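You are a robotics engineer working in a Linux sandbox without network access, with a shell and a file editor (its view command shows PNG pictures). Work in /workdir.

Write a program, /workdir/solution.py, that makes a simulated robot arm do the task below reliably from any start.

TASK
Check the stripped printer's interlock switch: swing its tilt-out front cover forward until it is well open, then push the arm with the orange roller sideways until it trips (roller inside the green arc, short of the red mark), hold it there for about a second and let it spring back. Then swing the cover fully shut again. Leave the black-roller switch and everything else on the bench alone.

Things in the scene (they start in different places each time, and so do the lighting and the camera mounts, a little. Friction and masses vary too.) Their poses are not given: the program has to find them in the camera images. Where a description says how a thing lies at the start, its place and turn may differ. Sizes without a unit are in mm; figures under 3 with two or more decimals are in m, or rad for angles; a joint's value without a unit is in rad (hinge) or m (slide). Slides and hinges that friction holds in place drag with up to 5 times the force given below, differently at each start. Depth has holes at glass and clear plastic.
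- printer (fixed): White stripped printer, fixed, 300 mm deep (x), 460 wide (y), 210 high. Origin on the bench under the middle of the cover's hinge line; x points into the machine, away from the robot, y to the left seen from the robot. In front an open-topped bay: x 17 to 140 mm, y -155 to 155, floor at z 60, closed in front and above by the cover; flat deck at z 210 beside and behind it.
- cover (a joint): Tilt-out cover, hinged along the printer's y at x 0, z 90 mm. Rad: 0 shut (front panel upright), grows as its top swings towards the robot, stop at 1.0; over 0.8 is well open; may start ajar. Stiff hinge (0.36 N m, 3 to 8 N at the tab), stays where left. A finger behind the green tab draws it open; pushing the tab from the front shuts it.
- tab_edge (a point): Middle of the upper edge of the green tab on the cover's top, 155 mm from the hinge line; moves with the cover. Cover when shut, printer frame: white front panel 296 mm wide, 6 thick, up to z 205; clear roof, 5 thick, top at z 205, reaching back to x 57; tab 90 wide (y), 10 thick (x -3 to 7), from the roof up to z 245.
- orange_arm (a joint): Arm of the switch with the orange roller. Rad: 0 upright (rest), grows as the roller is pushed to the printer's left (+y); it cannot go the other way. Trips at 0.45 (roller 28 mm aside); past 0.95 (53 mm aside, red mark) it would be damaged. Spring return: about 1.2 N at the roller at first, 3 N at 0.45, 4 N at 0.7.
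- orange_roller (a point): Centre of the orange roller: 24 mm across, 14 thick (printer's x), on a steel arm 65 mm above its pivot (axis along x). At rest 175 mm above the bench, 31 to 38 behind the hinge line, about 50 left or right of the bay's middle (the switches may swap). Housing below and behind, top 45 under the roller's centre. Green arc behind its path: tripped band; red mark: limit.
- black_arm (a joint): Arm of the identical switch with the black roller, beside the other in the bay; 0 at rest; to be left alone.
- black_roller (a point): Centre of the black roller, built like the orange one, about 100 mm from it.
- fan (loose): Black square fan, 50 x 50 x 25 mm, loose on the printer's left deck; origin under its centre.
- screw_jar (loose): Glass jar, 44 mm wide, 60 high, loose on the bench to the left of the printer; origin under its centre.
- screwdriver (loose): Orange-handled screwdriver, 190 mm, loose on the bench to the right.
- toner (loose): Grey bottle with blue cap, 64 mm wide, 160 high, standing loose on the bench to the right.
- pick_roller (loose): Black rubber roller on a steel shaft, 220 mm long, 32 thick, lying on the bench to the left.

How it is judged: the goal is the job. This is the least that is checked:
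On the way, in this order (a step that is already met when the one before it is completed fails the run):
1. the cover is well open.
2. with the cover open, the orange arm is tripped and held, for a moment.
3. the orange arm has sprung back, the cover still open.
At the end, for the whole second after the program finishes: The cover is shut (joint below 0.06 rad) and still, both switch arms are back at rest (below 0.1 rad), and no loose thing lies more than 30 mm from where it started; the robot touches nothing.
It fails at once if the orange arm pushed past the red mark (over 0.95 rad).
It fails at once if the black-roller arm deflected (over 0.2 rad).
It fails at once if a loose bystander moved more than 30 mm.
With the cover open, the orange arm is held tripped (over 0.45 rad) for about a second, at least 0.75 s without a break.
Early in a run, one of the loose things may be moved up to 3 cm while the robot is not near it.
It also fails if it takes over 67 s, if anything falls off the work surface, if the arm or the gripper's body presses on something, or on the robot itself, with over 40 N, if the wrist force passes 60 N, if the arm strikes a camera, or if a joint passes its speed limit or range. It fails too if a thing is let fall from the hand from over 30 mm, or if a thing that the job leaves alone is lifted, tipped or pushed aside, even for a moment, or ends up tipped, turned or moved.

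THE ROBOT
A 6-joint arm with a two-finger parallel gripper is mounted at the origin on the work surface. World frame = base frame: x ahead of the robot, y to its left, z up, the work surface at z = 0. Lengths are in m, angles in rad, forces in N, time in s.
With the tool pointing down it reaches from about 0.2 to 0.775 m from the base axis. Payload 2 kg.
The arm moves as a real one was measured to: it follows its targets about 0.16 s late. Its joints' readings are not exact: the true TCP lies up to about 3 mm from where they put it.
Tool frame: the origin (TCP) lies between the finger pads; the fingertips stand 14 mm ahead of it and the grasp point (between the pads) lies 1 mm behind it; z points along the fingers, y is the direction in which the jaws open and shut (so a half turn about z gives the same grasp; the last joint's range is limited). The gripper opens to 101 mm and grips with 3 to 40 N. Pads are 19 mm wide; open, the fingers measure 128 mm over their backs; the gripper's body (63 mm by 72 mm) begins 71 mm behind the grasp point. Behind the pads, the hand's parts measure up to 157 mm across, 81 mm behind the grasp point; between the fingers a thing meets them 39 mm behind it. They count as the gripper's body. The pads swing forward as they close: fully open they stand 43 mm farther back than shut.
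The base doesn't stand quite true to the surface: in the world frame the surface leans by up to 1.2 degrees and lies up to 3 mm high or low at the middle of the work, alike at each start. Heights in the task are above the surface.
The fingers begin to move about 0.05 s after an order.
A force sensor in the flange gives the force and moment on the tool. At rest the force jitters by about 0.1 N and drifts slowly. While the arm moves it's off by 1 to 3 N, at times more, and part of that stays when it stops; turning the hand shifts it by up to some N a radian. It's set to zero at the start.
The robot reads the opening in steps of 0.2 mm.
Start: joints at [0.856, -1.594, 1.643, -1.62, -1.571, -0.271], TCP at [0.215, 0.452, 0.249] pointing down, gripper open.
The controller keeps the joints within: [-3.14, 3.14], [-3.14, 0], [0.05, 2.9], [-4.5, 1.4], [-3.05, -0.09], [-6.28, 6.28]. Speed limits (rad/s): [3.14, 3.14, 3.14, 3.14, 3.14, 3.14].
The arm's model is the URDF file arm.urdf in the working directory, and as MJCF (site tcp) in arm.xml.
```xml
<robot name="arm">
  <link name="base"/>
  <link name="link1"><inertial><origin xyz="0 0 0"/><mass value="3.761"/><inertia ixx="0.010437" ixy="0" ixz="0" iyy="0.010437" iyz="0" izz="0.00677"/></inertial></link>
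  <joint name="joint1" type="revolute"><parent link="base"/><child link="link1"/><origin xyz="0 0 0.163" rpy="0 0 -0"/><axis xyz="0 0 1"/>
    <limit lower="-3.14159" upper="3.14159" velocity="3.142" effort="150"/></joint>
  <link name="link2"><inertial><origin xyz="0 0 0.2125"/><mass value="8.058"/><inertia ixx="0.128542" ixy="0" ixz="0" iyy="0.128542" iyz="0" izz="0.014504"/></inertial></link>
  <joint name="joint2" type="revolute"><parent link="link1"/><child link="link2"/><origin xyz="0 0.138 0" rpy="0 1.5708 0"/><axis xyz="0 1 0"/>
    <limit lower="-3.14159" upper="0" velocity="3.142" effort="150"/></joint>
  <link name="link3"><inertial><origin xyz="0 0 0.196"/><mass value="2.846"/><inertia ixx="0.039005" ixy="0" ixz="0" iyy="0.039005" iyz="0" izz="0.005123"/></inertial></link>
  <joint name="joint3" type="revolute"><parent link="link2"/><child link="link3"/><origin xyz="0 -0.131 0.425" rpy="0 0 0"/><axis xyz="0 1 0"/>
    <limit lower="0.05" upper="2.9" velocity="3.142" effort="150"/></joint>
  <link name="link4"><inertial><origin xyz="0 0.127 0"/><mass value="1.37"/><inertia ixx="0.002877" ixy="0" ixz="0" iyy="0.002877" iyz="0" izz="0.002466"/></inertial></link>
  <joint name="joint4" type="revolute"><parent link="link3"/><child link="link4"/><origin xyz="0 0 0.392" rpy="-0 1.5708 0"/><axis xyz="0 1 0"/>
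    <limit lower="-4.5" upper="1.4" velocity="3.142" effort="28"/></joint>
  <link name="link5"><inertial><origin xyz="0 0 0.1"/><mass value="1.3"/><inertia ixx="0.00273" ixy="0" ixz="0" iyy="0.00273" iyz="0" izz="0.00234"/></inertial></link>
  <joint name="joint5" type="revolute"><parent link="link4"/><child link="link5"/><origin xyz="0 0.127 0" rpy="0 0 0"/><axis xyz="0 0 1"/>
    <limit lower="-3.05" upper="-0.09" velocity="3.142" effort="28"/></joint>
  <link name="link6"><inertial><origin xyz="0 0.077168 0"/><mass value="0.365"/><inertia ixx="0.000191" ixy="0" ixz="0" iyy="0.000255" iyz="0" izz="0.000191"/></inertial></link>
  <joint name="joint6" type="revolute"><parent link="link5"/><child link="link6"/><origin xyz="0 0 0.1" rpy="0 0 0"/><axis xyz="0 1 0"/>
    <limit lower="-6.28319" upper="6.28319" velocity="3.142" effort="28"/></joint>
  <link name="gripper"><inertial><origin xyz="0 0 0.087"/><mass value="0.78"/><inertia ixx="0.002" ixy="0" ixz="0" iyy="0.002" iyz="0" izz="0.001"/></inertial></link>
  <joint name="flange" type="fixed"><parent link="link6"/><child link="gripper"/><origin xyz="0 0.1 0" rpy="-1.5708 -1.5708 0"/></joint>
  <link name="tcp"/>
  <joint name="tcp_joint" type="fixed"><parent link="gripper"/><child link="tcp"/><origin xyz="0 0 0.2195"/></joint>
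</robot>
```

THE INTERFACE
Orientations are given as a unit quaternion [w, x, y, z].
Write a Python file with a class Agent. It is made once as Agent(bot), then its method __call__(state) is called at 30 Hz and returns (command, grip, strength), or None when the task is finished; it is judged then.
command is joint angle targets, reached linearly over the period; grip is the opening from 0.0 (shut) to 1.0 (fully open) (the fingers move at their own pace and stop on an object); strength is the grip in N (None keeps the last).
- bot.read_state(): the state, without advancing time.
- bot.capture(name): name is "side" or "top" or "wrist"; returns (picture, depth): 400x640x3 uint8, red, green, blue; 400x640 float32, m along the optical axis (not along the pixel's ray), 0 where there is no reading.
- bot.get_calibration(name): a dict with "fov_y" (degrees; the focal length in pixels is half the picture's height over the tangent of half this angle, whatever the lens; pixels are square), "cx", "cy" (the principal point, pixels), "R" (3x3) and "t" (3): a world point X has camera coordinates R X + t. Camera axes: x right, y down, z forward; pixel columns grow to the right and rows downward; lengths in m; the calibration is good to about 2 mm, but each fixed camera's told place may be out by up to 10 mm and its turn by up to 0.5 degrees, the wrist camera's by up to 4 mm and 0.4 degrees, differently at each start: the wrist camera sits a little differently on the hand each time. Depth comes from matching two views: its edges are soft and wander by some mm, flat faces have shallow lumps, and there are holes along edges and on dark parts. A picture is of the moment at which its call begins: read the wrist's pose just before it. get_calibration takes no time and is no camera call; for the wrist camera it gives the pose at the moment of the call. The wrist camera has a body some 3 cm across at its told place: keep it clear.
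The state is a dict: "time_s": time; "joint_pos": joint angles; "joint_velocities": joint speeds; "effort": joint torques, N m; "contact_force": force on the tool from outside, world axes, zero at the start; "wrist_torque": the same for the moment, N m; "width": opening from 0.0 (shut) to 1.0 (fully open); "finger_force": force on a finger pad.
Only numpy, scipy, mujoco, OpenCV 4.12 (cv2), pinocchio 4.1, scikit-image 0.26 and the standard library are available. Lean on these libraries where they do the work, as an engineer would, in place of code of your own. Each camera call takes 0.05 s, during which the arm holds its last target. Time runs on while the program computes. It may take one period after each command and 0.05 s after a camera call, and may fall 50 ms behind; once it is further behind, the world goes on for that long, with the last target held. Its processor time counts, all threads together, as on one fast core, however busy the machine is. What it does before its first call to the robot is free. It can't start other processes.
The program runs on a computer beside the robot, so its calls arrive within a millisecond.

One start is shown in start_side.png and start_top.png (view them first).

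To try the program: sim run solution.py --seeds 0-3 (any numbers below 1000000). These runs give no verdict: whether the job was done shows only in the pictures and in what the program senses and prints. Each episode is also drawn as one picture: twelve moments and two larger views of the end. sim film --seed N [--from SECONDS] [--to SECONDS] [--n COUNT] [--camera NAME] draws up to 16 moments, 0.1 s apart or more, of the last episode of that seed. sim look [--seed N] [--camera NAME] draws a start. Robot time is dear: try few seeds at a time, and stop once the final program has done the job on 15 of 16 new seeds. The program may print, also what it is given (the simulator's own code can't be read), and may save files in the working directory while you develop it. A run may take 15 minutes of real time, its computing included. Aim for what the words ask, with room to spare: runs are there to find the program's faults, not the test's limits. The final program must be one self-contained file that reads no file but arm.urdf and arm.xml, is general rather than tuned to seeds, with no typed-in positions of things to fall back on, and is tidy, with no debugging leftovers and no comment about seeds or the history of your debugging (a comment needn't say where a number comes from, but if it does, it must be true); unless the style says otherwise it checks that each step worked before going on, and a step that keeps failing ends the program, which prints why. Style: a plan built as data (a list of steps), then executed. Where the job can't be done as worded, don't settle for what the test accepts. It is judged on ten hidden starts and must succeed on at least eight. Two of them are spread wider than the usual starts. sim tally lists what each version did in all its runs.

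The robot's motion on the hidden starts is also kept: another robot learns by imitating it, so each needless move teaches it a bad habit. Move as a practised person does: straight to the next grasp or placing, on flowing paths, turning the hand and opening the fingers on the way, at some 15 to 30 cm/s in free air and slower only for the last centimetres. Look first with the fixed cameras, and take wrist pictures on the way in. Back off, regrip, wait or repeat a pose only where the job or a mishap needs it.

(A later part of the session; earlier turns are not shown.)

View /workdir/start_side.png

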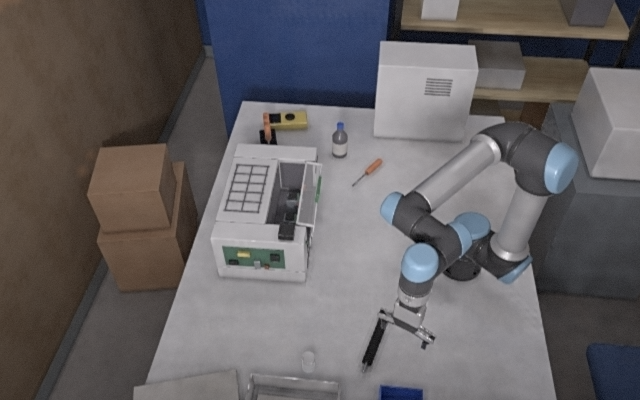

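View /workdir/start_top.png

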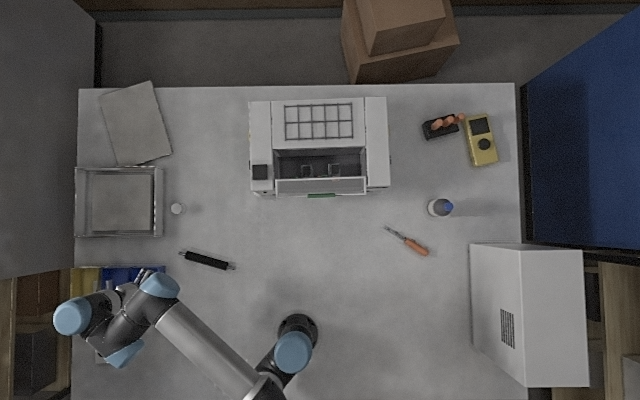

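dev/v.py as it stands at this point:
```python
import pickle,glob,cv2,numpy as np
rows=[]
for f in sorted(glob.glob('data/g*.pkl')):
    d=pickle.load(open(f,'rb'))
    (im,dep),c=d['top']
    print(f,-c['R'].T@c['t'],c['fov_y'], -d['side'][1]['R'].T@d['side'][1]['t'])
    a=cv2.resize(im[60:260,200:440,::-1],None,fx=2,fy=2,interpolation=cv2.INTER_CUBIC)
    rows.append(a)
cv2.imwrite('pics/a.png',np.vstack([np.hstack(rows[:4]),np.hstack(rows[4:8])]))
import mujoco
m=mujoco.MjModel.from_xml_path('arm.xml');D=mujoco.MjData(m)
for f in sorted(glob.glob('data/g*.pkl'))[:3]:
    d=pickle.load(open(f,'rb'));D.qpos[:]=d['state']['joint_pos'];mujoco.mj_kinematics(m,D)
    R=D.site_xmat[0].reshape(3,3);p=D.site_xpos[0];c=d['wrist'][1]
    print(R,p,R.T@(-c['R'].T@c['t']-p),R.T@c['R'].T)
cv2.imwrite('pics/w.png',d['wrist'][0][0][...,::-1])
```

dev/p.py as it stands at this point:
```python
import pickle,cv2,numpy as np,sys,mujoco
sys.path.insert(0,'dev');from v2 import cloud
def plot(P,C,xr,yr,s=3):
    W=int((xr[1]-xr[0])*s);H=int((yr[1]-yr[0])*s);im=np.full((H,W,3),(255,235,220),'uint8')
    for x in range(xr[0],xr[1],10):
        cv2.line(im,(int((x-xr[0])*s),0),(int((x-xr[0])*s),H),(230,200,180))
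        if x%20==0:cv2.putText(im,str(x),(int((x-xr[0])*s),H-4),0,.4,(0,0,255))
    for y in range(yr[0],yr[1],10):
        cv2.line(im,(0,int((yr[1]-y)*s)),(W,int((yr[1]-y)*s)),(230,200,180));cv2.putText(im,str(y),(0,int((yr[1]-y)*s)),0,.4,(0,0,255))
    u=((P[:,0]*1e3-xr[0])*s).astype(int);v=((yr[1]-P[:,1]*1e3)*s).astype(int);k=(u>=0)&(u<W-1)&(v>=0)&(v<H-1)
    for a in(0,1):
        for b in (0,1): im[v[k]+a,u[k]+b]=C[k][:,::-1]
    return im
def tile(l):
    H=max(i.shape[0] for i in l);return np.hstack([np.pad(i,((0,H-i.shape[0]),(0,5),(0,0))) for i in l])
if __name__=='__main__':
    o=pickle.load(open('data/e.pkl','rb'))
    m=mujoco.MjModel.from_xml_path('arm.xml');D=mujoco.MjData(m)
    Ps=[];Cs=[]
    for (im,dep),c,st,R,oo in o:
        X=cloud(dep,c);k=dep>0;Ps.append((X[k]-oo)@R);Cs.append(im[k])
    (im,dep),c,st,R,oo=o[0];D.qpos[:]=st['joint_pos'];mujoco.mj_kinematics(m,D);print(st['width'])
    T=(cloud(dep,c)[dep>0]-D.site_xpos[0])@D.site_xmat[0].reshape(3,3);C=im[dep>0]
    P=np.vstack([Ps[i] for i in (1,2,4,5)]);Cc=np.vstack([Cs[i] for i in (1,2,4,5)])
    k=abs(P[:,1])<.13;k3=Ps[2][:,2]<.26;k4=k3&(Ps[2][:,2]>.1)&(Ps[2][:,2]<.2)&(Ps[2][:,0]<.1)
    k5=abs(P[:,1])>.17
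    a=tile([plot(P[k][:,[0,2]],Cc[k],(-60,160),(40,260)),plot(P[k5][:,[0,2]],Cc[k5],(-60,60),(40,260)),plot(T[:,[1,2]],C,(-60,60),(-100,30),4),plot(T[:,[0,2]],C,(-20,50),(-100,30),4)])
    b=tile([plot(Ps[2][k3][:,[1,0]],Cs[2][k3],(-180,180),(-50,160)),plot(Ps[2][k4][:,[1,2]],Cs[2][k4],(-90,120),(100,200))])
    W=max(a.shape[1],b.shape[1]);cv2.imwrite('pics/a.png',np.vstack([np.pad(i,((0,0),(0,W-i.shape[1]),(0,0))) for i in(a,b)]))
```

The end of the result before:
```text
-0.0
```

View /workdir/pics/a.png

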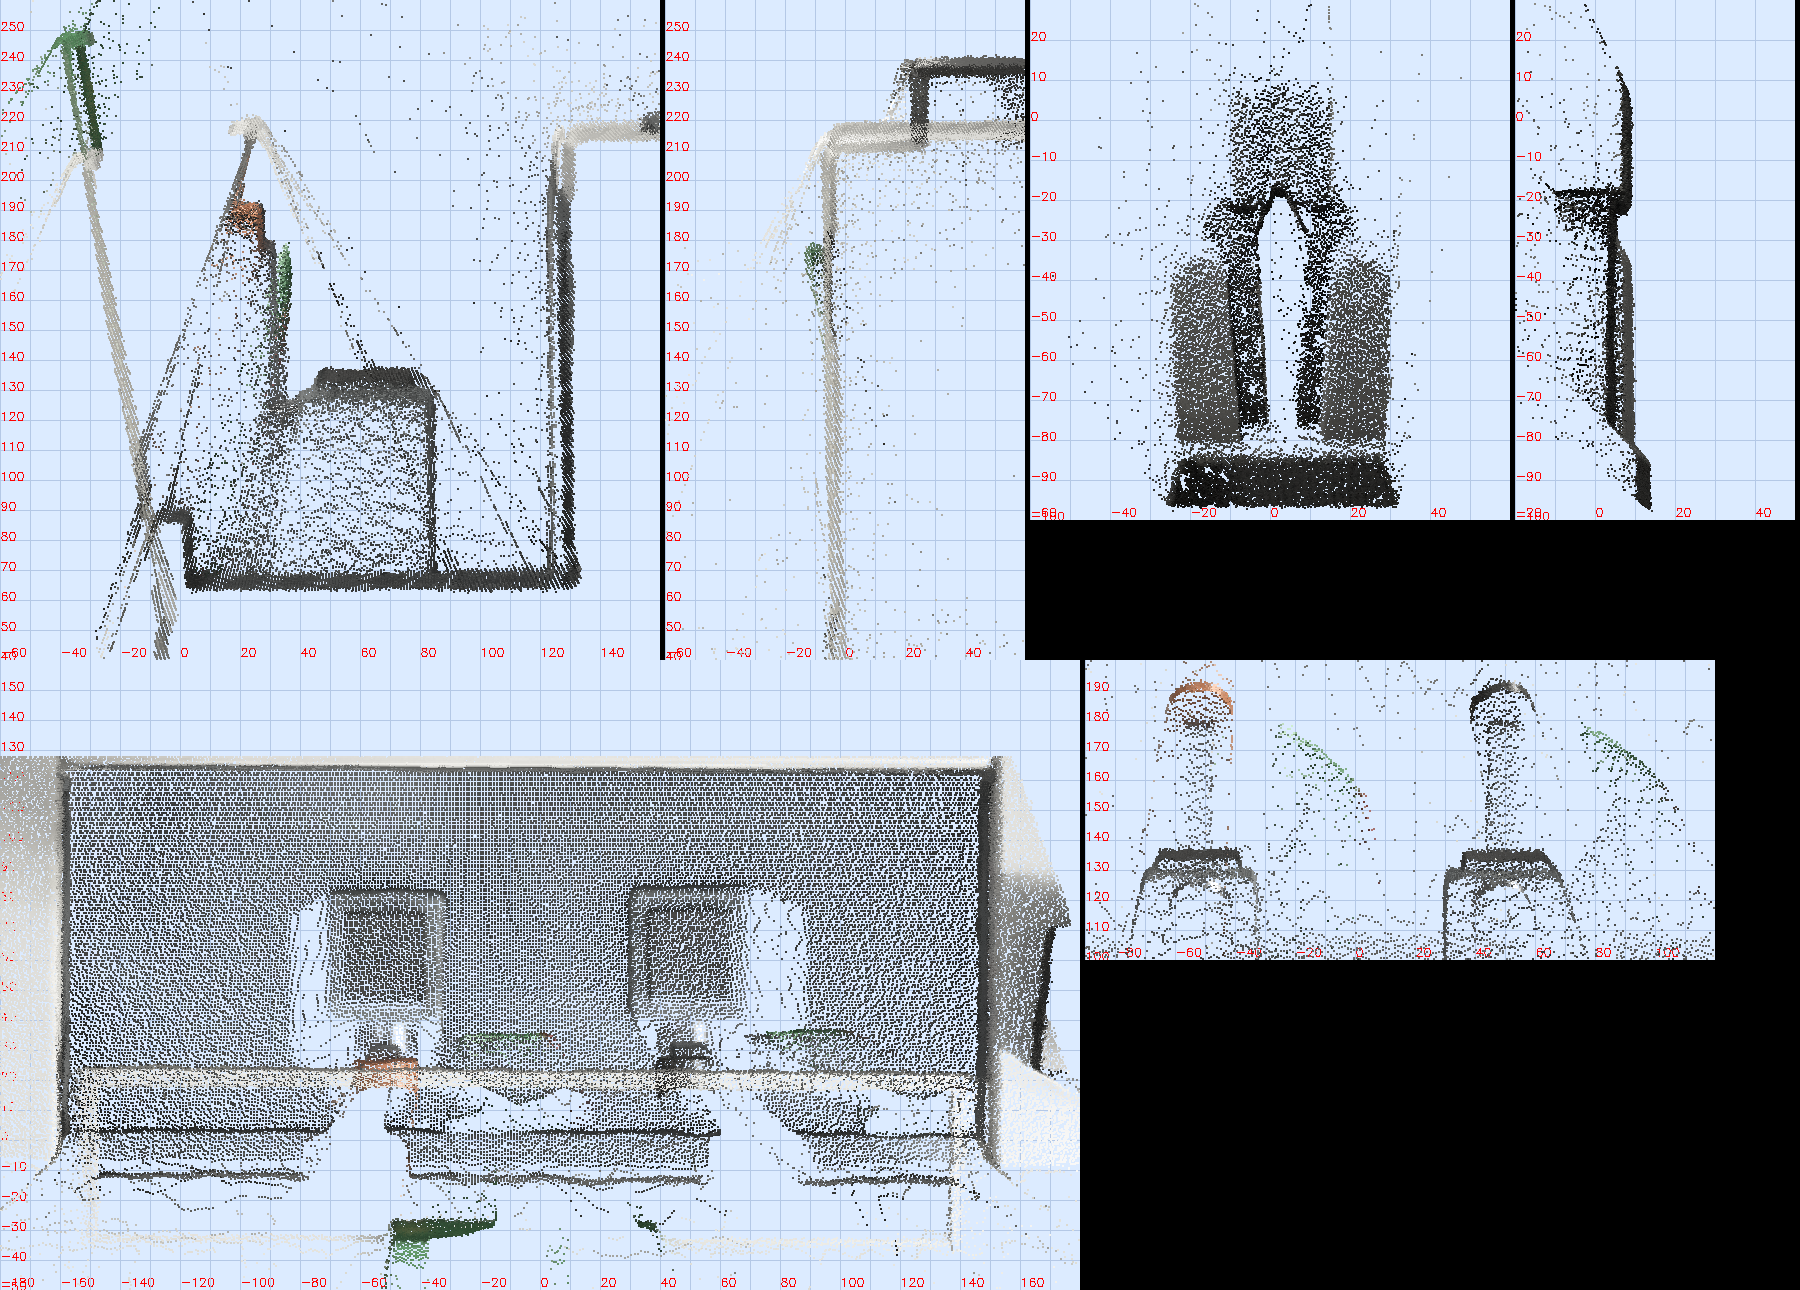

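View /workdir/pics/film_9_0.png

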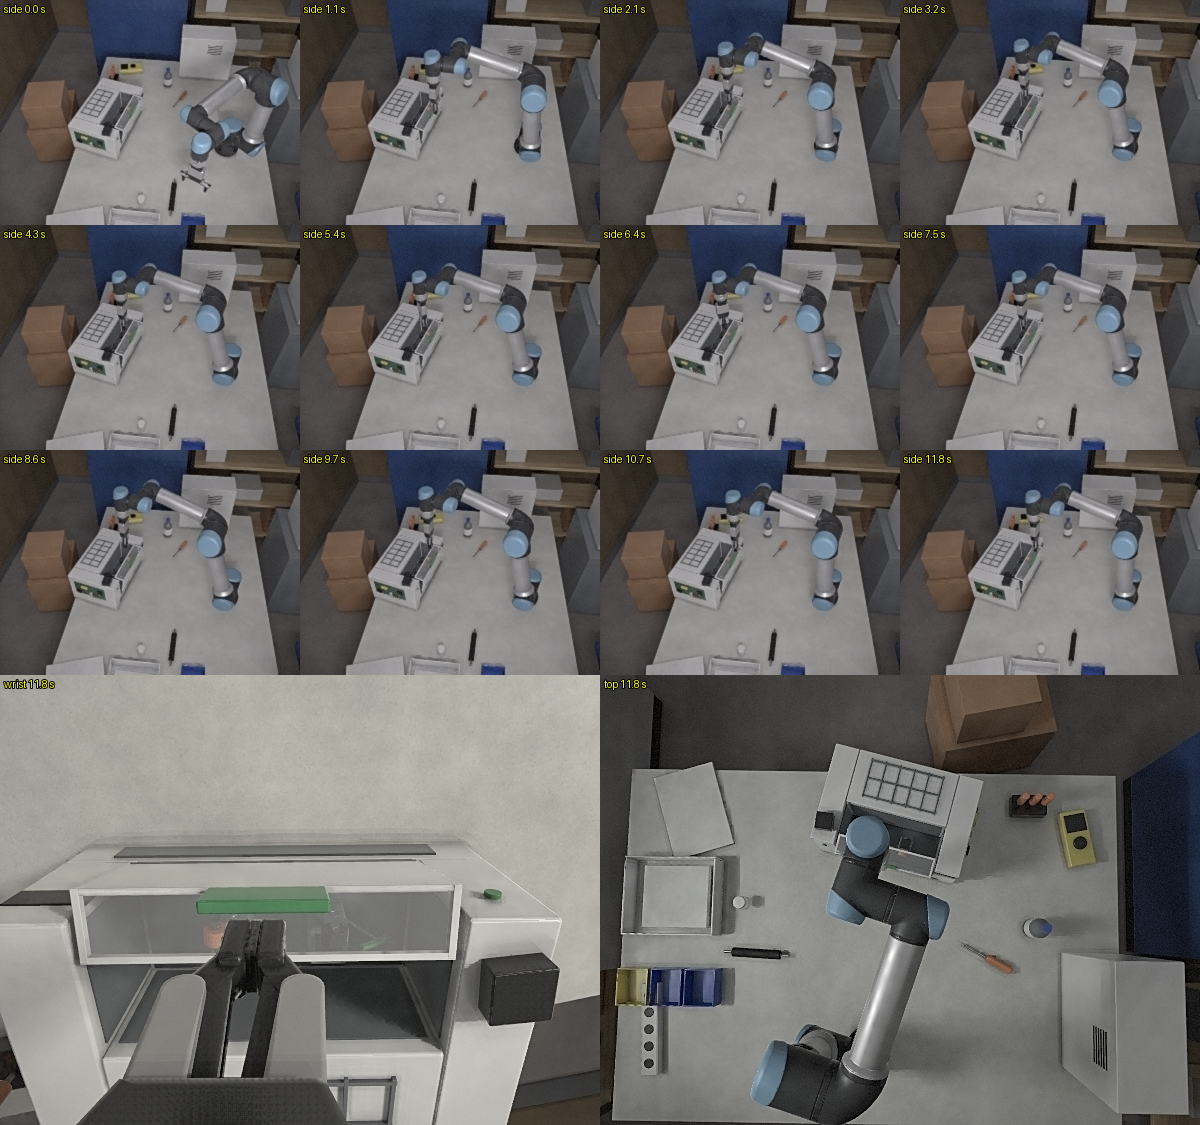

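```bash
cd /workdir; cat > solution.py <<'E'
"""Check a stripped printer's interlock switch.

The shut fingers point down and work as one finger: it draws the cover open by
its tab, pushes the orange roller aside, and pushes the cover shut again. The top
camera finds the printer; wrist pictures taken on the way refine that and check
each step. Points are in the printer's frame (m) unless they are called world.
"""
from collections import namedtuple

import cv2
import mujoco
import numpy as np
from scipy.spatial.transform import Rotation

cv2.setNumThreads(1)

# Printer
PRINTER_SIZE = np.array([0.300, 0.460])
FRONT_X, DECK_Z = 0.008, 0.210
HINGE_Z = 0.090
PANEL_BACK, TAB_FRONT, TAB_BACK, TAB_TOP = 0.003, -0.003, 0.007, 0.155  # from the hinge, cover shut
ROLLER_Z, ROLLER_RADIUS, ARM_LENGTH = 0.175, 0.012, 0.065
# Fixed faces: axis of the normal, sign of the normal, lower corner, upper corner.
FACES = [
    (2, +1, (0.015, 0.163, DECK_Z), (0.295, 0.222, DECK_Z)),    # left deck
    (2, +1, (0.015, -0.222, DECK_Z), (0.295, -0.163, DECK_Z)),  # right deck
    (2, +1, (0.030, -0.140, 0.060), (0.130, 0.140, 0.060)),     # bay floor
    (1, -1, (0.030, 0.155, 0.075), (0.130, 0.155, 0.195)),      # left bay wall
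    (1, +1, (0.030, -0.155, 0.075), (0.130, -0.155, 0.195)),    # right bay wall
]

# Hand
TIP_AHEAD = 0.014                          # fingertips ahead of the TCP
HALF_PAD, HALF_FINGERS = 0.0095, 0.0125    # shut fingers, along the printer's x and y
HAND_TURN = Rotation.from_euler("x", np.pi)  # down, camera on the printer's side
GRIP_N = 30.0

# Job
OPEN_AIM, OPEN_MIN, SHUT_MAX = 0.91, 0.84, 0.035
TRIP_AIM, TRIP_BAND, REST_MAX = 0.68, (0.54, 0.84), 0.08
HOLD_S = 0.8            # standing still; passing in and out of the band adds to it
GAP = 0.012             # between finger and thing before a push
TAB_BITE = 0.015        # fingertip below the tab's edge
ROLLER_BITE = 0.013     # fingertip below the roller's centre
ROLLER_SHIFT = -0.006   # finger forward of the roller's centre, clear of the green arc
OVER_TAB_Z, OVER_ROOF_Z = 0.310, 0.245
ATTEMPTS = 3

# Motion
PERIOD = 1 / 30
FAST, BRISK, PUSH, TOUCH, CREEP = 0.28, 0.18, 0.12, 0.05, 0.015
ACCELERATION, CORNERING = 0.6, 0.6
LIGHT_N, COVER_N, SEATED_N = 14.0, 35.0, 5.0

Waypoint = namedtuple("Waypoint", "point speed blend")  # speed on the way to it, corner cut at it
Step = namedtuple("Step", "name action check")


class StepFailed(Exception):
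    """The step did not work; the message says why."""


class Frame:
    """Pose of the printer in the world."""

    def __init__(self, turn, origin):
        self.turn, self.origin, self.axes = turn, origin, turn.as_matrix()

    def to_world(self, points):
        return points @ self.axes.T + self.origin

    def from_world(self, points):
        return (points - self.origin) @ self.axes

    def nudged(self, shift, rotvec=(0.0, 0.0, 0.0)):
        return Frame(self.turn * Rotation.from_rotvec(rotvec), self.to_world(np.asarray(shift)))


# ---------------------------------------------------------------- perception

class Picture:
    """A camera picture as world points with their colours, on a grid of pixels."""

    def __init__(self, bot, name, stride):
        calibration = bot.get_calibration(name)
        colour, depth = bot.capture(name)
        focal = depth.shape[0] / 2 / np.tan(np.radians(calibration["fov_y"]) / 2)
        rows, columns = np.mgrid[:depth.shape[0]:stride, :depth.shape[1]:stride]
        depth = np.where(depth > 0, depth, np.nan)[::stride, ::stride]
        seen = np.dstack([(columns - calibration["cx"]) / focal * depth,
                          (rows - calibration["cy"]) / focal * depth, depth])
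        self.points = (seen - calibration["t"]) @ calibration["R"]
        self.hue, self.saturation, self.value = cv2.split(
            cv2.cvtColor(np.ascontiguousarray(colour[::stride, ::stride]), cv2.COLOR_RGB2HSV))

    def coloured(self, low, high):
        return self.points[(self.hue >= low) & (self.hue <= high)
                           & (self.saturation > 60) & (self.value > 25)]


def inside(points, low, high):
    return np.all((points > low) & (points < high), axis=-1)


def find_printer(picture):
    """The printer's rough frame, from the outline of its deck seen from above."""
    level = (np.abs(picture.points[..., 2] - DECK_Z) < 0.025).astype(np.uint8)
    level = cv2.morphologyEx(level, cv2.MORPH_OPEN, np.ones((3, 3), np.uint8))
    count, labels, stats, _ = cv2.connectedComponentsWithStats(level)
    for label in 1 + np.argsort(-stats[1:count, cv2.CC_STAT_AREA])[:4]:
        deck = picture.points[labels == label]
        centre, size, degrees = cv2.minAreaRect(deck[:, :2].astype(np.float32))
        if np.abs(np.sort(size) - PRINTER_SIZE).max() > 0.06:
            continue
        yaw = np.radians(degrees) + (np.pi / 2 if size[0] > size[1] else 0.0)
        if (deck[:, :2].mean(axis=0) - centre) @ (np.cos(yaw), np.sin(yaw)) < 0:
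            yaw += np.pi  # the bay is cut out of the front half
        middle = Frame(Rotation.from_euler("z", yaw), np.r_[centre, np.median(deck[:, 2]) - DECK_Z])
        back = np.percentile(middle.from_world(deck)[:, 0], 99)
        return middle.nudged((back - PRINTER_SIZE[0] - FRONT_X, 0.0, 0.0))
    raise StepFailed("the top camera shows no printer")


def refine_printer(picture, frame):
    """Fit the deck and the bay to a wrist picture; the deck's front edge then fixes x."""
    world = picture.points[::2, ::2].reshape(-1, 3)
    world = world[inside(frame.from_world(world), (0.0, -0.26, 0.03), (0.30, 0.26, 0.24))]
    for gate in (0.025, 0.015, 0.008, 0.004, 0.003):
        points = frame.from_world(world)
        rows, misses = [], []
        for axis, sign, low, high in FACES:
            normal = sign * np.eye(3)[axis]
            slab = gate * np.abs(normal)
            near = points[inside(points, low - slab, high + slab)]
            rows.append(np.hstack([np.tile(normal, (len(near), 1)), np.cross(near, normal)]))
            misses.append((near - low) @ normal)
        counts = [len(miss) for miss in misses]
        if min(sum(counts[:2]), sum(counts[3:])) < 60:
            raise StepFailed("the wrist picture does not match the printer")
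        jacobian, miss = np.vstack(rows), np.concatenate(misses)
        weighted = jacobian.T / (1 + (3 * miss / gate) ** 2)
        change = np.linalg.solve(weighted @ jacobian + 1e-3 * np.eye(6), weighted @ miss)
        frame = frame.nudged(change[:3], change[3:])
    points = frame.from_world(picture.points)
    points[..., 1] = np.abs(points[..., 1])
    front = points[inside(points, (-0.03, 0.170, DECK_Z - 0.003), (0.04, 0.220, DECK_Z + 0.003))]
    if len(front) < 60:
        raise StepFailed("the deck's front edge is not in the wrist picture")
    return frame.nudged((np.percentile(front[:, 0], 2) - FRONT_X, 0.0, 0.0))


def measure_cover(picture, frame):
    """The cover's angle, from the back of its tab and the inside of its panel."""
    angles = []
    for world, face, half_width, nearest, farthest in (
            (picture.coloured(45, 85), TAB_BACK, 0.040, 0.122, 0.148),
            (picture.points[picture.saturation < 40], PANEL_BACK, 0.130, 0.050, 0.100)):
        x, y, z = (frame.from_world(world) - (0.0, 0.0, HINGE_Z)).T
        radius = np.hypot(x, z)
        on = (np.abs(y) < half_width) & (radius > nearest) & (radius < farthest)
        angle = np.arctan2(-x[on], z[on]) + np.arcsin(face / radius[on])
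        angles.extend(angle[(angle > -0.1) & (angle < 1.1)])
    if len(angles) < 40:
        raise StepFailed("the cover is not in the wrist picture")
    return float(np.median(angles))


def find_roller(picture, frame):
    """Centre of the orange roller, or None if too little of it shows."""
    points = frame.from_world(picture.coloured(5, 20))
    points = points[inside(points, (0.015, -0.10, 0.135), (0.055, 0.13, 0.200))]
    if len(points) < 15:
        return None
    points = points[np.linalg.norm(points - np.median(points, axis=0), axis=1) < 0.020]
    return np.r_[np.percentile(points[:, :2], (3, 97), axis=0).mean(axis=0), ROLLER_Z]


# -------------------------------------------------------------------- motion

class Kinematics:
    """Pose of the fingertips in the world."""

    def __init__(self):
        self.model = mujoco.MjModel.from_xml_path("arm.xml")
        self.model.site_pos[0, 2] += TIP_AHEAD
        self.data = mujoco.MjData(self.model)

    def forward(self, joints):
        self.data.qpos[:] = joints
        mujoco.mj_kinematics(self.model, self.data)
        return self.data.site_xpos[0].copy(), Rotation.from_matrix(self.data.site_xmat[0].reshape(3, 3))

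    def inverse(self, tip, turn, joints):
        jacobian = np.zeros((6, 6))
        for _ in range(20):
            now_tip, now_turn = self.forward(joints)
            error = np.r_[tip - now_tip, (turn * now_turn.inv()).as_rotvec()]
            if np.abs(error).max() < 2e-5:
                return joints
            mujoco.mj_comPos(self.model, self.data)
            mujoco.mj_jacSite(self.model, self.data, jacobian[:3], jacobian[3:], 0)
            joints = np.clip(joints + np.linalg.lstsq(jacobian, error, rcond=1e-3)[0], *self.model.jnt_range.T)
        raise StepFailed("the printer is out of the arm's reach")


def timed_path(start, velocity, waypoints):
    """Points one period apart along the waypoints, corners rounded, ending at rest."""
    speed = np.linalg.norm(velocity)
    if speed > CREEP:
        waypoints = [Waypoint(start + 0.12 * velocity, speed, 1.0), *waypoints]
    corners = [start] + [waypoint.point for waypoint in waypoints]
    legs = np.diff(corners, axis=0)
    lengths = np.maximum(np.linalg.norm(legs, axis=1), 1e-9)
    share = np.r_[0.99, np.full(len(legs) - 1, 0.49)]
    u = np.linspace(0, 1, 16)[:, None]
    points, limits = [start], [waypoints[0].speed]
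    for i, (corner, leg_speed, blend) in enumerate(waypoints[:-1]):
        cut = min(blend, share[i] * lengths[i], 0.49 * lengths[i + 1])
        entry, leave = corner - cut * legs[i] / lengths[i], corner + cut * legs[i + 1] / lengths[i + 1]
        points.extend((1 - u) ** 2 * entry + 2 * u * (1 - u) * corner + u ** 2 * leave)
        limits.extend(np.linspace(leg_speed, waypoints[i + 1].speed, len(u)))
    points, limits = np.array([*points, corners[-1]]), [*limits, waypoints[-1].speed]

    knots = np.r_[0, np.cumsum(np.linalg.norm(np.diff(points, axis=0), axis=1))]
    s = np.linspace(0, max(knots[-1], 1e-6), int(knots[-1] / 0.001) + 4)
    points = np.column_stack([np.interp(s, knots, axis) for axis in points.T])
    curvature = np.linalg.norm(np.gradient(np.gradient(points, s, axis=0), s, axis=0), axis=1)
    squared = np.minimum(np.interp(s, knots, limits) ** 2, CORNERING / (curvature + 1e-9))
    squared[0], squared[-1] = speed ** 2, 0.0
    gain = 2 * ACCELERATION * s
    squared = np.minimum(np.minimum.accumulate(squared - gain) + gain,
                         np.minimum.accumulate((squared + gain)[::-1])[::-1] - gain)
    speeds = np.sqrt(np.maximum(squared, 0.0))
    times = np.r_[0, np.cumsum(2 * np.diff(s) / (speeds[1:] + speeds[:-1]))]
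    ticks = np.arange(1, np.ceil(times[-1] / PERIOD) + 1) * PERIOD
    return np.column_stack([np.interp(ticks, times, axis) for axis in points.T])


def cover_point(x, height, angle):
    """Where a point of the cover, given from the hinge with the cover shut, is at this angle."""
    cos, sin = np.cos(angle), np.sin(angle)
    return np.array([x * cos - height * sin, 0.0, HINGE_Z + x * sin + height * cos])


def behind_tab(angle):
    """Fingertip place at which its corner rests on the tab's back."""
    return cover_point(TAB_BACK, TAB_TOP - TAB_BITE, angle) + (HALF_PAD, 0.0, 0.0)


def before_tab(angle):
    """Fingertip place at which the finger's side rests on the tab's front edge."""
    return cover_point(TAB_FRONT, TAB_TOP, angle) - (HALF_PAD, 0.0, TAB_BITE)


def beside_roller(rest, angle):
    """Fingertip place at which the finger's side holds the switch arm at this angle."""
    return rest + (ROLLER_SHIFT, ARM_LENGTH * np.sin(angle) - ROLLER_RADIUS - HALF_FINGERS,
                   ARM_LENGTH * (np.cos(angle) - 1) - ROLLER_BITE)


def sweep(place, start, end, speed):
    """Waypoints along place(angle), after start and up to end."""
    angles = np.linspace(start, end, int(abs(end - start) / 0.1) + 2)[1:]
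    return [Waypoint(place(angle), speed, 1.0) for angle in angles]


def at_height(point, z):
    return np.r_[point[:2], z]


# ----------------------------------------------------------------------- job

class Agent:
    def __init__(self, bot):
        self.kinematics = Kinematics()
        self.bot = bot
        self.state = bot.read_state()
        self.joints = np.array(self.state["joint_pos"])
        self.tip, self.turn = self.kinematics.forward(self.joints)  # as commanded, world
        self.velocity = np.zeros(3)
        self.force_zero = np.zeros(3)
        self.frame = self.cover = self.roller = None
        self.pushed_to = 0.0
        self.trip_aim = TRIP_AIM
        self.commands = self.execute([
            Step("find the printer", None, self.see_printer),
            Step("reach over the tab", self.reach_over_tab, self.see_cover),
            Step("open the cover", self.open_cover, self.check_open),
            Step("trip the orange arm", self.trip_arm, self.check_tripped),
            Step("hold it tripped", self.hold_arm, self.check_tripped),
            Step("let it spring back", self.release_arm, self.check_sprung_back),
            Step("shut the cover", self.shut_cover, self.check_shut),
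        ])

    def __call__(self, state):
        self.state = state
        joints = next(self.commands, None)
        return None if joints is None else (joints, 0.0, GRIP_N)

    def execute(self, plan):
        for step in plan:
            for attempt in range(1, ATTEMPTS + 1):
                try:
                    if step.action:
                        yield from step.action()
                    print(f"{self.state['time_s']:5.1f} s  {step.name}: {step.check()}")
                    break
                except StepFailed as failure:
                    print(f"{self.state['time_s']:5.1f} s  {step.name}, attempt {attempt}: {failure}")
            else:
                print(f"Stopped: could not {step.name}.")
                return
        print("Done.")

    # Moving

    def here(self):
        return self.frame.from_world(self.tip)

    def force(self):
        """Force on the tool along the printer's axes."""
        return (self.state["contact_force"] - self.force_zero) @ self.frame.axes

    def follow(self, waypoints, limit=LIGHT_N, until=lambda: False):
        """Move along waypoints. If until() ends it early, the next move takes over the speed."""
        path = timed_path(self.tip, self.velocity,
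                          [w._replace(point=self.frame.to_world(w.point)) for w in waypoints])
        first_turn = self.turn
        to_turn = (self.frame.turn * HAND_TURN * first_turn.inv()).as_rotvec()
        trail = [self.joints]
        for i, tip in enumerate(path):
            if until():
                return
            load = np.linalg.norm(self.force())
            if load > limit:
                yield from self.back_off(trail)
                raise StepFailed(f"the hand met {load:.0f} N")
            progress = min(1.0, (i + 1) / (0.8 * len(path)))
            turn = Rotation.from_rotvec(to_turn * progress ** 2 * (3 - 2 * progress)) * first_turn
            self.joints = self.kinematics.inverse(tip, turn, self.joints)
            self.tip, self.turn, self.velocity = tip, turn, (tip - self.tip) / PERIOD
            trail.append(self.joints)
            yield self.joints
        self.velocity = np.zeros(3)

    def back_off(self, trail):
        """Retrace the last half second after an unexpected contact."""
        for self.joints in trail[::-1][:15]:
            yield self.joints
        self.tip, self.turn = self.kinematics.forward(self.joints)
        self.velocity = np.zeros(3)
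        yield from self.wait(0.3)

    def wait(self, seconds):
        for _ in range(round(seconds / PERIOD)):
            yield self.joints

    def over_to(self, goal, height):
        """Waypoints up to a clear height, across, and down towards goal."""
        here = self.here()
        if np.linalg.norm((goal - here)[:2]) < 0.008:
            return []
        up = [Waypoint(at_height(here, height), BRISK, 0.035)] if here[2] < height - 0.02 else []
        return up + [Waypoint(at_height(goal, height), FAST, 0.035)]

    # Actions

    def reach_over_tab(self):
        here, goal = self.here(), behind_tab(0.0) + (GAP, 0.0, 0.0)
        over = at_height(goal, OVER_TAB_Z + 0.015)
        yield from self.follow([Waypoint(at_height(0.7 * here + 0.3 * goal, over[2]), FAST, 0.12),
                                Waypoint(over, FAST, 0.06),
                                Waypoint(at_height(goal, 0.265), BRISK, 0.0)],
                               until=lambda: np.linalg.norm(self.here() - over) < 0.035)

    def open_cover(self):
        hook = behind_tab(self.cover - GAP / TAB_TOP)
        yield from self.follow(
            [*self.over_to(hook, hook[2] + 0.045), Waypoint(hook, BRISK, 0.008),
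             Waypoint(behind_tab(self.cover + 0.02), TOUCH, 1.0),
             *sweep(behind_tab, self.cover + 0.02, OPEN_AIM, PUSH)], limit=COVER_N)
        # Set off for the switch; the cover is checked on the way.
        goal = beside_roller(self.roller, 0.0) - (0.0, GAP, 0.0)
        here = self.here()
        yield from self.follow([Waypoint(at_height(here + (0.015, 0.0, 0.0), OVER_ROOF_Z + 0.02), BRISK, 0.04),
                                Waypoint(at_height(goal, OVER_ROOF_Z + 0.02), FAST, 0.04),
                                Waypoint(at_height(goal, DECK_Z), BRISK, 0.0)],
                               limit=COVER_N, until=lambda: self.here()[0] > goal[0] - 0.025)

    def trip_arm(self):
        def place(angle):
            return beside_roller(self.roller, angle)

        way = []
        if not self.pushed_to:
            ready = place(0.0) - (0.0, GAP, 0.0)
            way = [*self.over_to(ready, DECK_Z + 0.01), Waypoint(ready, BRISK, 0.008),
                   Waypoint(place(0.0), TOUCH, 1.0)]
        yield from self.follow(way + sweep(place, self.pushed_to, self.trip_aim, 1.5 * TOUCH))
        self.pushed_to = self.trip_aim
        yield from self.wait(0.2)

    def hold_arm(self):
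        yield from self.wait(HOLD_S - 0.2)

    def release_arm(self):
        def place(angle):
            return beside_roller(self.roller, angle)

        if not self.pushed_to:
            yield from self.wait(0.4)
            return
        clear = place(0.0) - (0.0, GAP, 0.0)
        way = sweep(place, self.pushed_to, 0.0, PUSH)
        self.pushed_to = 0.0
        yield from self.follow([*way, Waypoint(clear, PUSH, 0.008),
                                Waypoint(at_height(clear, OVER_ROOF_Z + 0.02), BRISK, 0.0)],
                               until=lambda: self.here()[2] > DECK_Z)

    def shut_cover(self):
        ready = before_tab(self.cover) - (GAP, 0.0, 0.0)
        height = max(OVER_ROOF_Z, ready[2] + 0.045)
        drag = []

        def seated():
            """True once the push exceeds the hinge's drag, as felt just before the stop."""
            short, push = before_tab(0.0)[0] - self.here()[0], -self.force()[0]
            if 0.007 < short < 0.030 and self.velocity @ self.frame.axes[:, 0] > 0:
                drag.append(push)
            return short < 0.007 and len(drag) > 2 and push > np.median(drag) + SEATED_N

        yield from self.follow(
            [*self.over_to(ready, height), Waypoint(ready, BRISK, 0.008),
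             Waypoint(before_tab(self.cover - 0.02), TOUCH, 1.0),
             *sweep(before_tab, self.cover - 0.02, 0.05, PUSH), Waypoint(before_tab(0.03), CREEP, 1.0),
             Waypoint(before_tab(-0.04), CREEP, 0.0)], limit=COVER_N, until=seated)
        self.velocity = np.zeros(3)
        here = self.here()
        yield from self.follow([Waypoint(here + (-0.020, 0.0, 0.005), PUSH, 0.015),
                                Waypoint(at_height(here - (0.025, 0.0, 0.0), 0.285), BRISK, 0.0)], limit=COVER_N)
        yield from self.wait(0.1)

    # Checks

    def look(self):
        """Take a wrist picture and bring the printer's frame and the cover's angle up to date."""
        picture = Picture(self.bot, "wrist", 2)
        self.frame = refine_printer(picture, self.frame)
        self.cover = measure_cover(picture, self.frame)
        return picture

    def arm_angle(self):
        roller = find_roller(Picture(self.bot, "wrist", 2), self.frame)
        if roller is None:
            raise StepFailed("the orange roller is not in the wrist picture")
        return np.arcsin(np.clip((roller[1] - self.roller[1]) / ARM_LENGTH, -1.0, 1.0))

    def see_printer(self):
        self.frame = find_printer(Picture(self.bot, "top", 2))
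        return f"at {self.frame.origin[:2].round(3)} m, turned {self.frame.turn.as_rotvec()[2]:.2f} rad"

    def see_cover(self):
        picture = self.look()
        self.force_zero = np.array(self.state["contact_force"])
        self.roller = glimpse_roller(picture, self.frame)
        return f"cover at {self.cover:.2f} rad"

    def check_open(self):
        picture = self.look()
        if self.cover < OPEN_MIN:
            raise StepFailed(f"the cover is only at {self.cover:.2f} rad")
        roller = find_roller(picture, self.frame)
        if roller is None:
            raise StepFailed("the orange roller is not in the wrist picture")
        self.roller = roller
        return f"cover at {self.cover:.2f} rad, roller at {roller[:2].round(3)} m"

    def check_tripped(self):
        angle = self.arm_angle()
        if not TRIP_BAND[0] < angle < TRIP_BAND[1]:
            if angle > REST_MAX:
                self.trip_aim += np.clip(TRIP_AIM - angle, -0.15, 0.15)
            raise StepFailed(f"the arm is at {angle:.2f} rad")
        return f"arm at {angle:.2f} rad"

    def check_sprung_back(self):
        angle = self.arm_angle()
        if abs(angle) > REST_MAX:
            raise StepFailed(f"the arm stays at {angle:.2f} rad")
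        return f"arm at {angle:.2f} rad"

    def check_shut(self):
        self.look()
        if self.cover > SHUT_MAX:
            raise StepFailed(f"the cover is still at {self.cover:.2f} rad")
        return f"cover at {self.cover:.3f} rad"
E
python - <<'E'
s=open('solution.py').read()
s=s.replace('''        depth = np.where(depth > 0, depth, np.nan)[::stride, ::stride]
        seen = np.dstack([(columns - calibration["cx"]) / focal * depth,
                          (rows - calibration["cy"]) / focal * depth, depth])
        self.points = (seen - calibration["t"]) @ calibration["R"]
''','''        self.eye = -calibration["t"] @ calibration["R"]
        self.rays = np.dstack([(columns - calibration["cx"]) / focal, (rows - calibration["cy"]) / focal,
                               np.ones(rows.shape)]) @ calibration["R"]
        self.points = self.eye + self.rays * np.where(depth > 0, depth, np.nan)[::stride, ::stride, None]
''')
s=s.replace('''        return self.points[(self.hue >= low) & (self.hue <= high)
                           & (self.saturation > 60) & (self.value > 25)]
''','''        """Mask of the pixels that are clearly coloured, with a hue in this range."""
        return (self.hue >= low) & (self.hue <= high) & (self.saturation > 60) & (self.value > 25)
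''')
s=s.replace("(picture.coloured(45, 85),","(picture.points[picture.coloured(*GREEN)],").replace("from_world(picture.coloured(5, 20))","from_world(picture.points[picture.coloured(*ORANGE)])")
s=s.replace("# Fixed faces","GREEN, ORANGE = (45, 85), (5, 20)  # OpenCV hues\n# Fixed faces")
s=s.replace('''def find_roller(''','''def glimpse_roller(picture, frame):
    """Rough centre of the orange roller, by colour alone: there is no depth through the roof.

    If it is hidden, the middle of the bay serves as the place to look from next.
    """
    eye, rays = frame.from_world(picture.eye), picture.rays[picture.coloured(*ORANGE)] @ frame.axes
    points = eye + rays * (ROLLER_Z - eye[2]) / rays[:, 2:]
    points = points[inside(points, (0.010, -0.09, 0.0), (0.060, 0.09, 1.0))]
    return np.array([ROLLER_X, np.median(points[:, 1]) if len(points) > 3 else 0.0, ROLLER_Z])


def find_roller(''').replace("ROLLER_Z, ROLLER_RADIUS, ARM_LENGTH = 0.175,","ROLLER_X, ROLLER_Z, ROLLER_RADIUS, ARM_LENGTH = 0.0345, 0.175,")
open('solution.py','w').write(s)
E
cat > dev/off.py <<'E'
import sys,pickle,glob,time,numpy as np
sys.path.insert(0,'.');import solution as S
class B:
    def __init__(s,p,c):s.p,s.c=p,c
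    def capture(s,n):return s.p
    def get_calibration(s,n):return s.c
if __name__=='__main__':
  for f in sorted(glob.glob('data/g*.pkl'))[::-1]:
    d=pickle.load(open(f,'rb'));t=time.process_time();F=S.find_printer(S.Picture(B(*d['top']),'top',2));print(F.origin.round(3),np.degrees(F.turn.as_rotvec()[2]).round(1),time.process_time()-t)
  for p,c,*_ in pickle.load(open('data/e.pkl','rb'))[1:]:
    t=time.process_time();P=S.Picture(B(p,c),'w',2);G=S.refine_printer(P,F);th=S.measure_cover(P,G)
    print(G.origin.round(4),np.degrees(G.turn.as_euler('xyz')).round(2),th,S.glimpse_roller(P,G),S.find_roller(P,G),time.process_time()-t)
    X=G.from_world(P.points).reshape(-1,3)
    for n,lo,hi in(('back',(.12,-.13,.08),(.16,.13,.19)),('sill',(.005,-.13,.066),(.028,.13,.077)),('front',(-.01,-.22,.05),(.02,-.17,.19))):
        k=S.inside(X,lo,hi);print('   ',n,k.sum(),np.median(X[k,0]).round(4) if k.any() else '')
E
python dev/off.py
```

```text
[0.614 0.094 0.004] 0.5 0.03161592600000007
[ 0.485 -0.117  0.003] 3.1 0.016858337000000057
[ 0.541 -0.003 -0.002] 4.0 0.017468358000000017
[ 0.608  0.01  -0.002] -12.4 0.004340494000000028
[ 0.542 -0.025  0.005] -13.5 0.0032648769999999994
[ 0.516 -0.016  0.001] 22.4 0.004429742000000014
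[ 0.55  -0.06   0.007] -41.4 0.0033562929999999547
[ 0.6   -0.045  0.006] -14.4 0.004406698999999903
[ 0.6022 -0.0526  0.0048] [ -0.13  -0.62 -13.82] 0.16777323404048644 [ 0.0345     -0.04482692  0.175     ] [ 0.03740001 -0.04448397  0.175     ] 0.01932335399999996
    back 0 
    sill 102 0.0162
    front 1 -0.0012
[ 0.6025 -0.0528  0.005 ] [ -0.06  -0.81 -13.73] 0.16419439920182233 [ 0.0345    -0.0442552  0.175    ] [ 0.03671532 -0.04462759  0.175     ] 0.016128213000000002
    back 474 0.1383
    sill 160 0.0164
    front 3 -0.0052
Traceback (most recent call last):
  File "/workdir/dev/off.py", line 11, in <module>
    t=time.process_time();P=S.Picture(B(p,c),'w',2);G=S.refine_printer(P,F);th=S.measure_cover(P,G)
                                                                               ~~~~~~~~~~~~~~~^^^^^
  File "/workdir/solution.py", line 165, in measure_cover
    raise StepFailed("the cover is not in the wrist picture")
solution.StepFailed: the cover is not in the wrist picture
```

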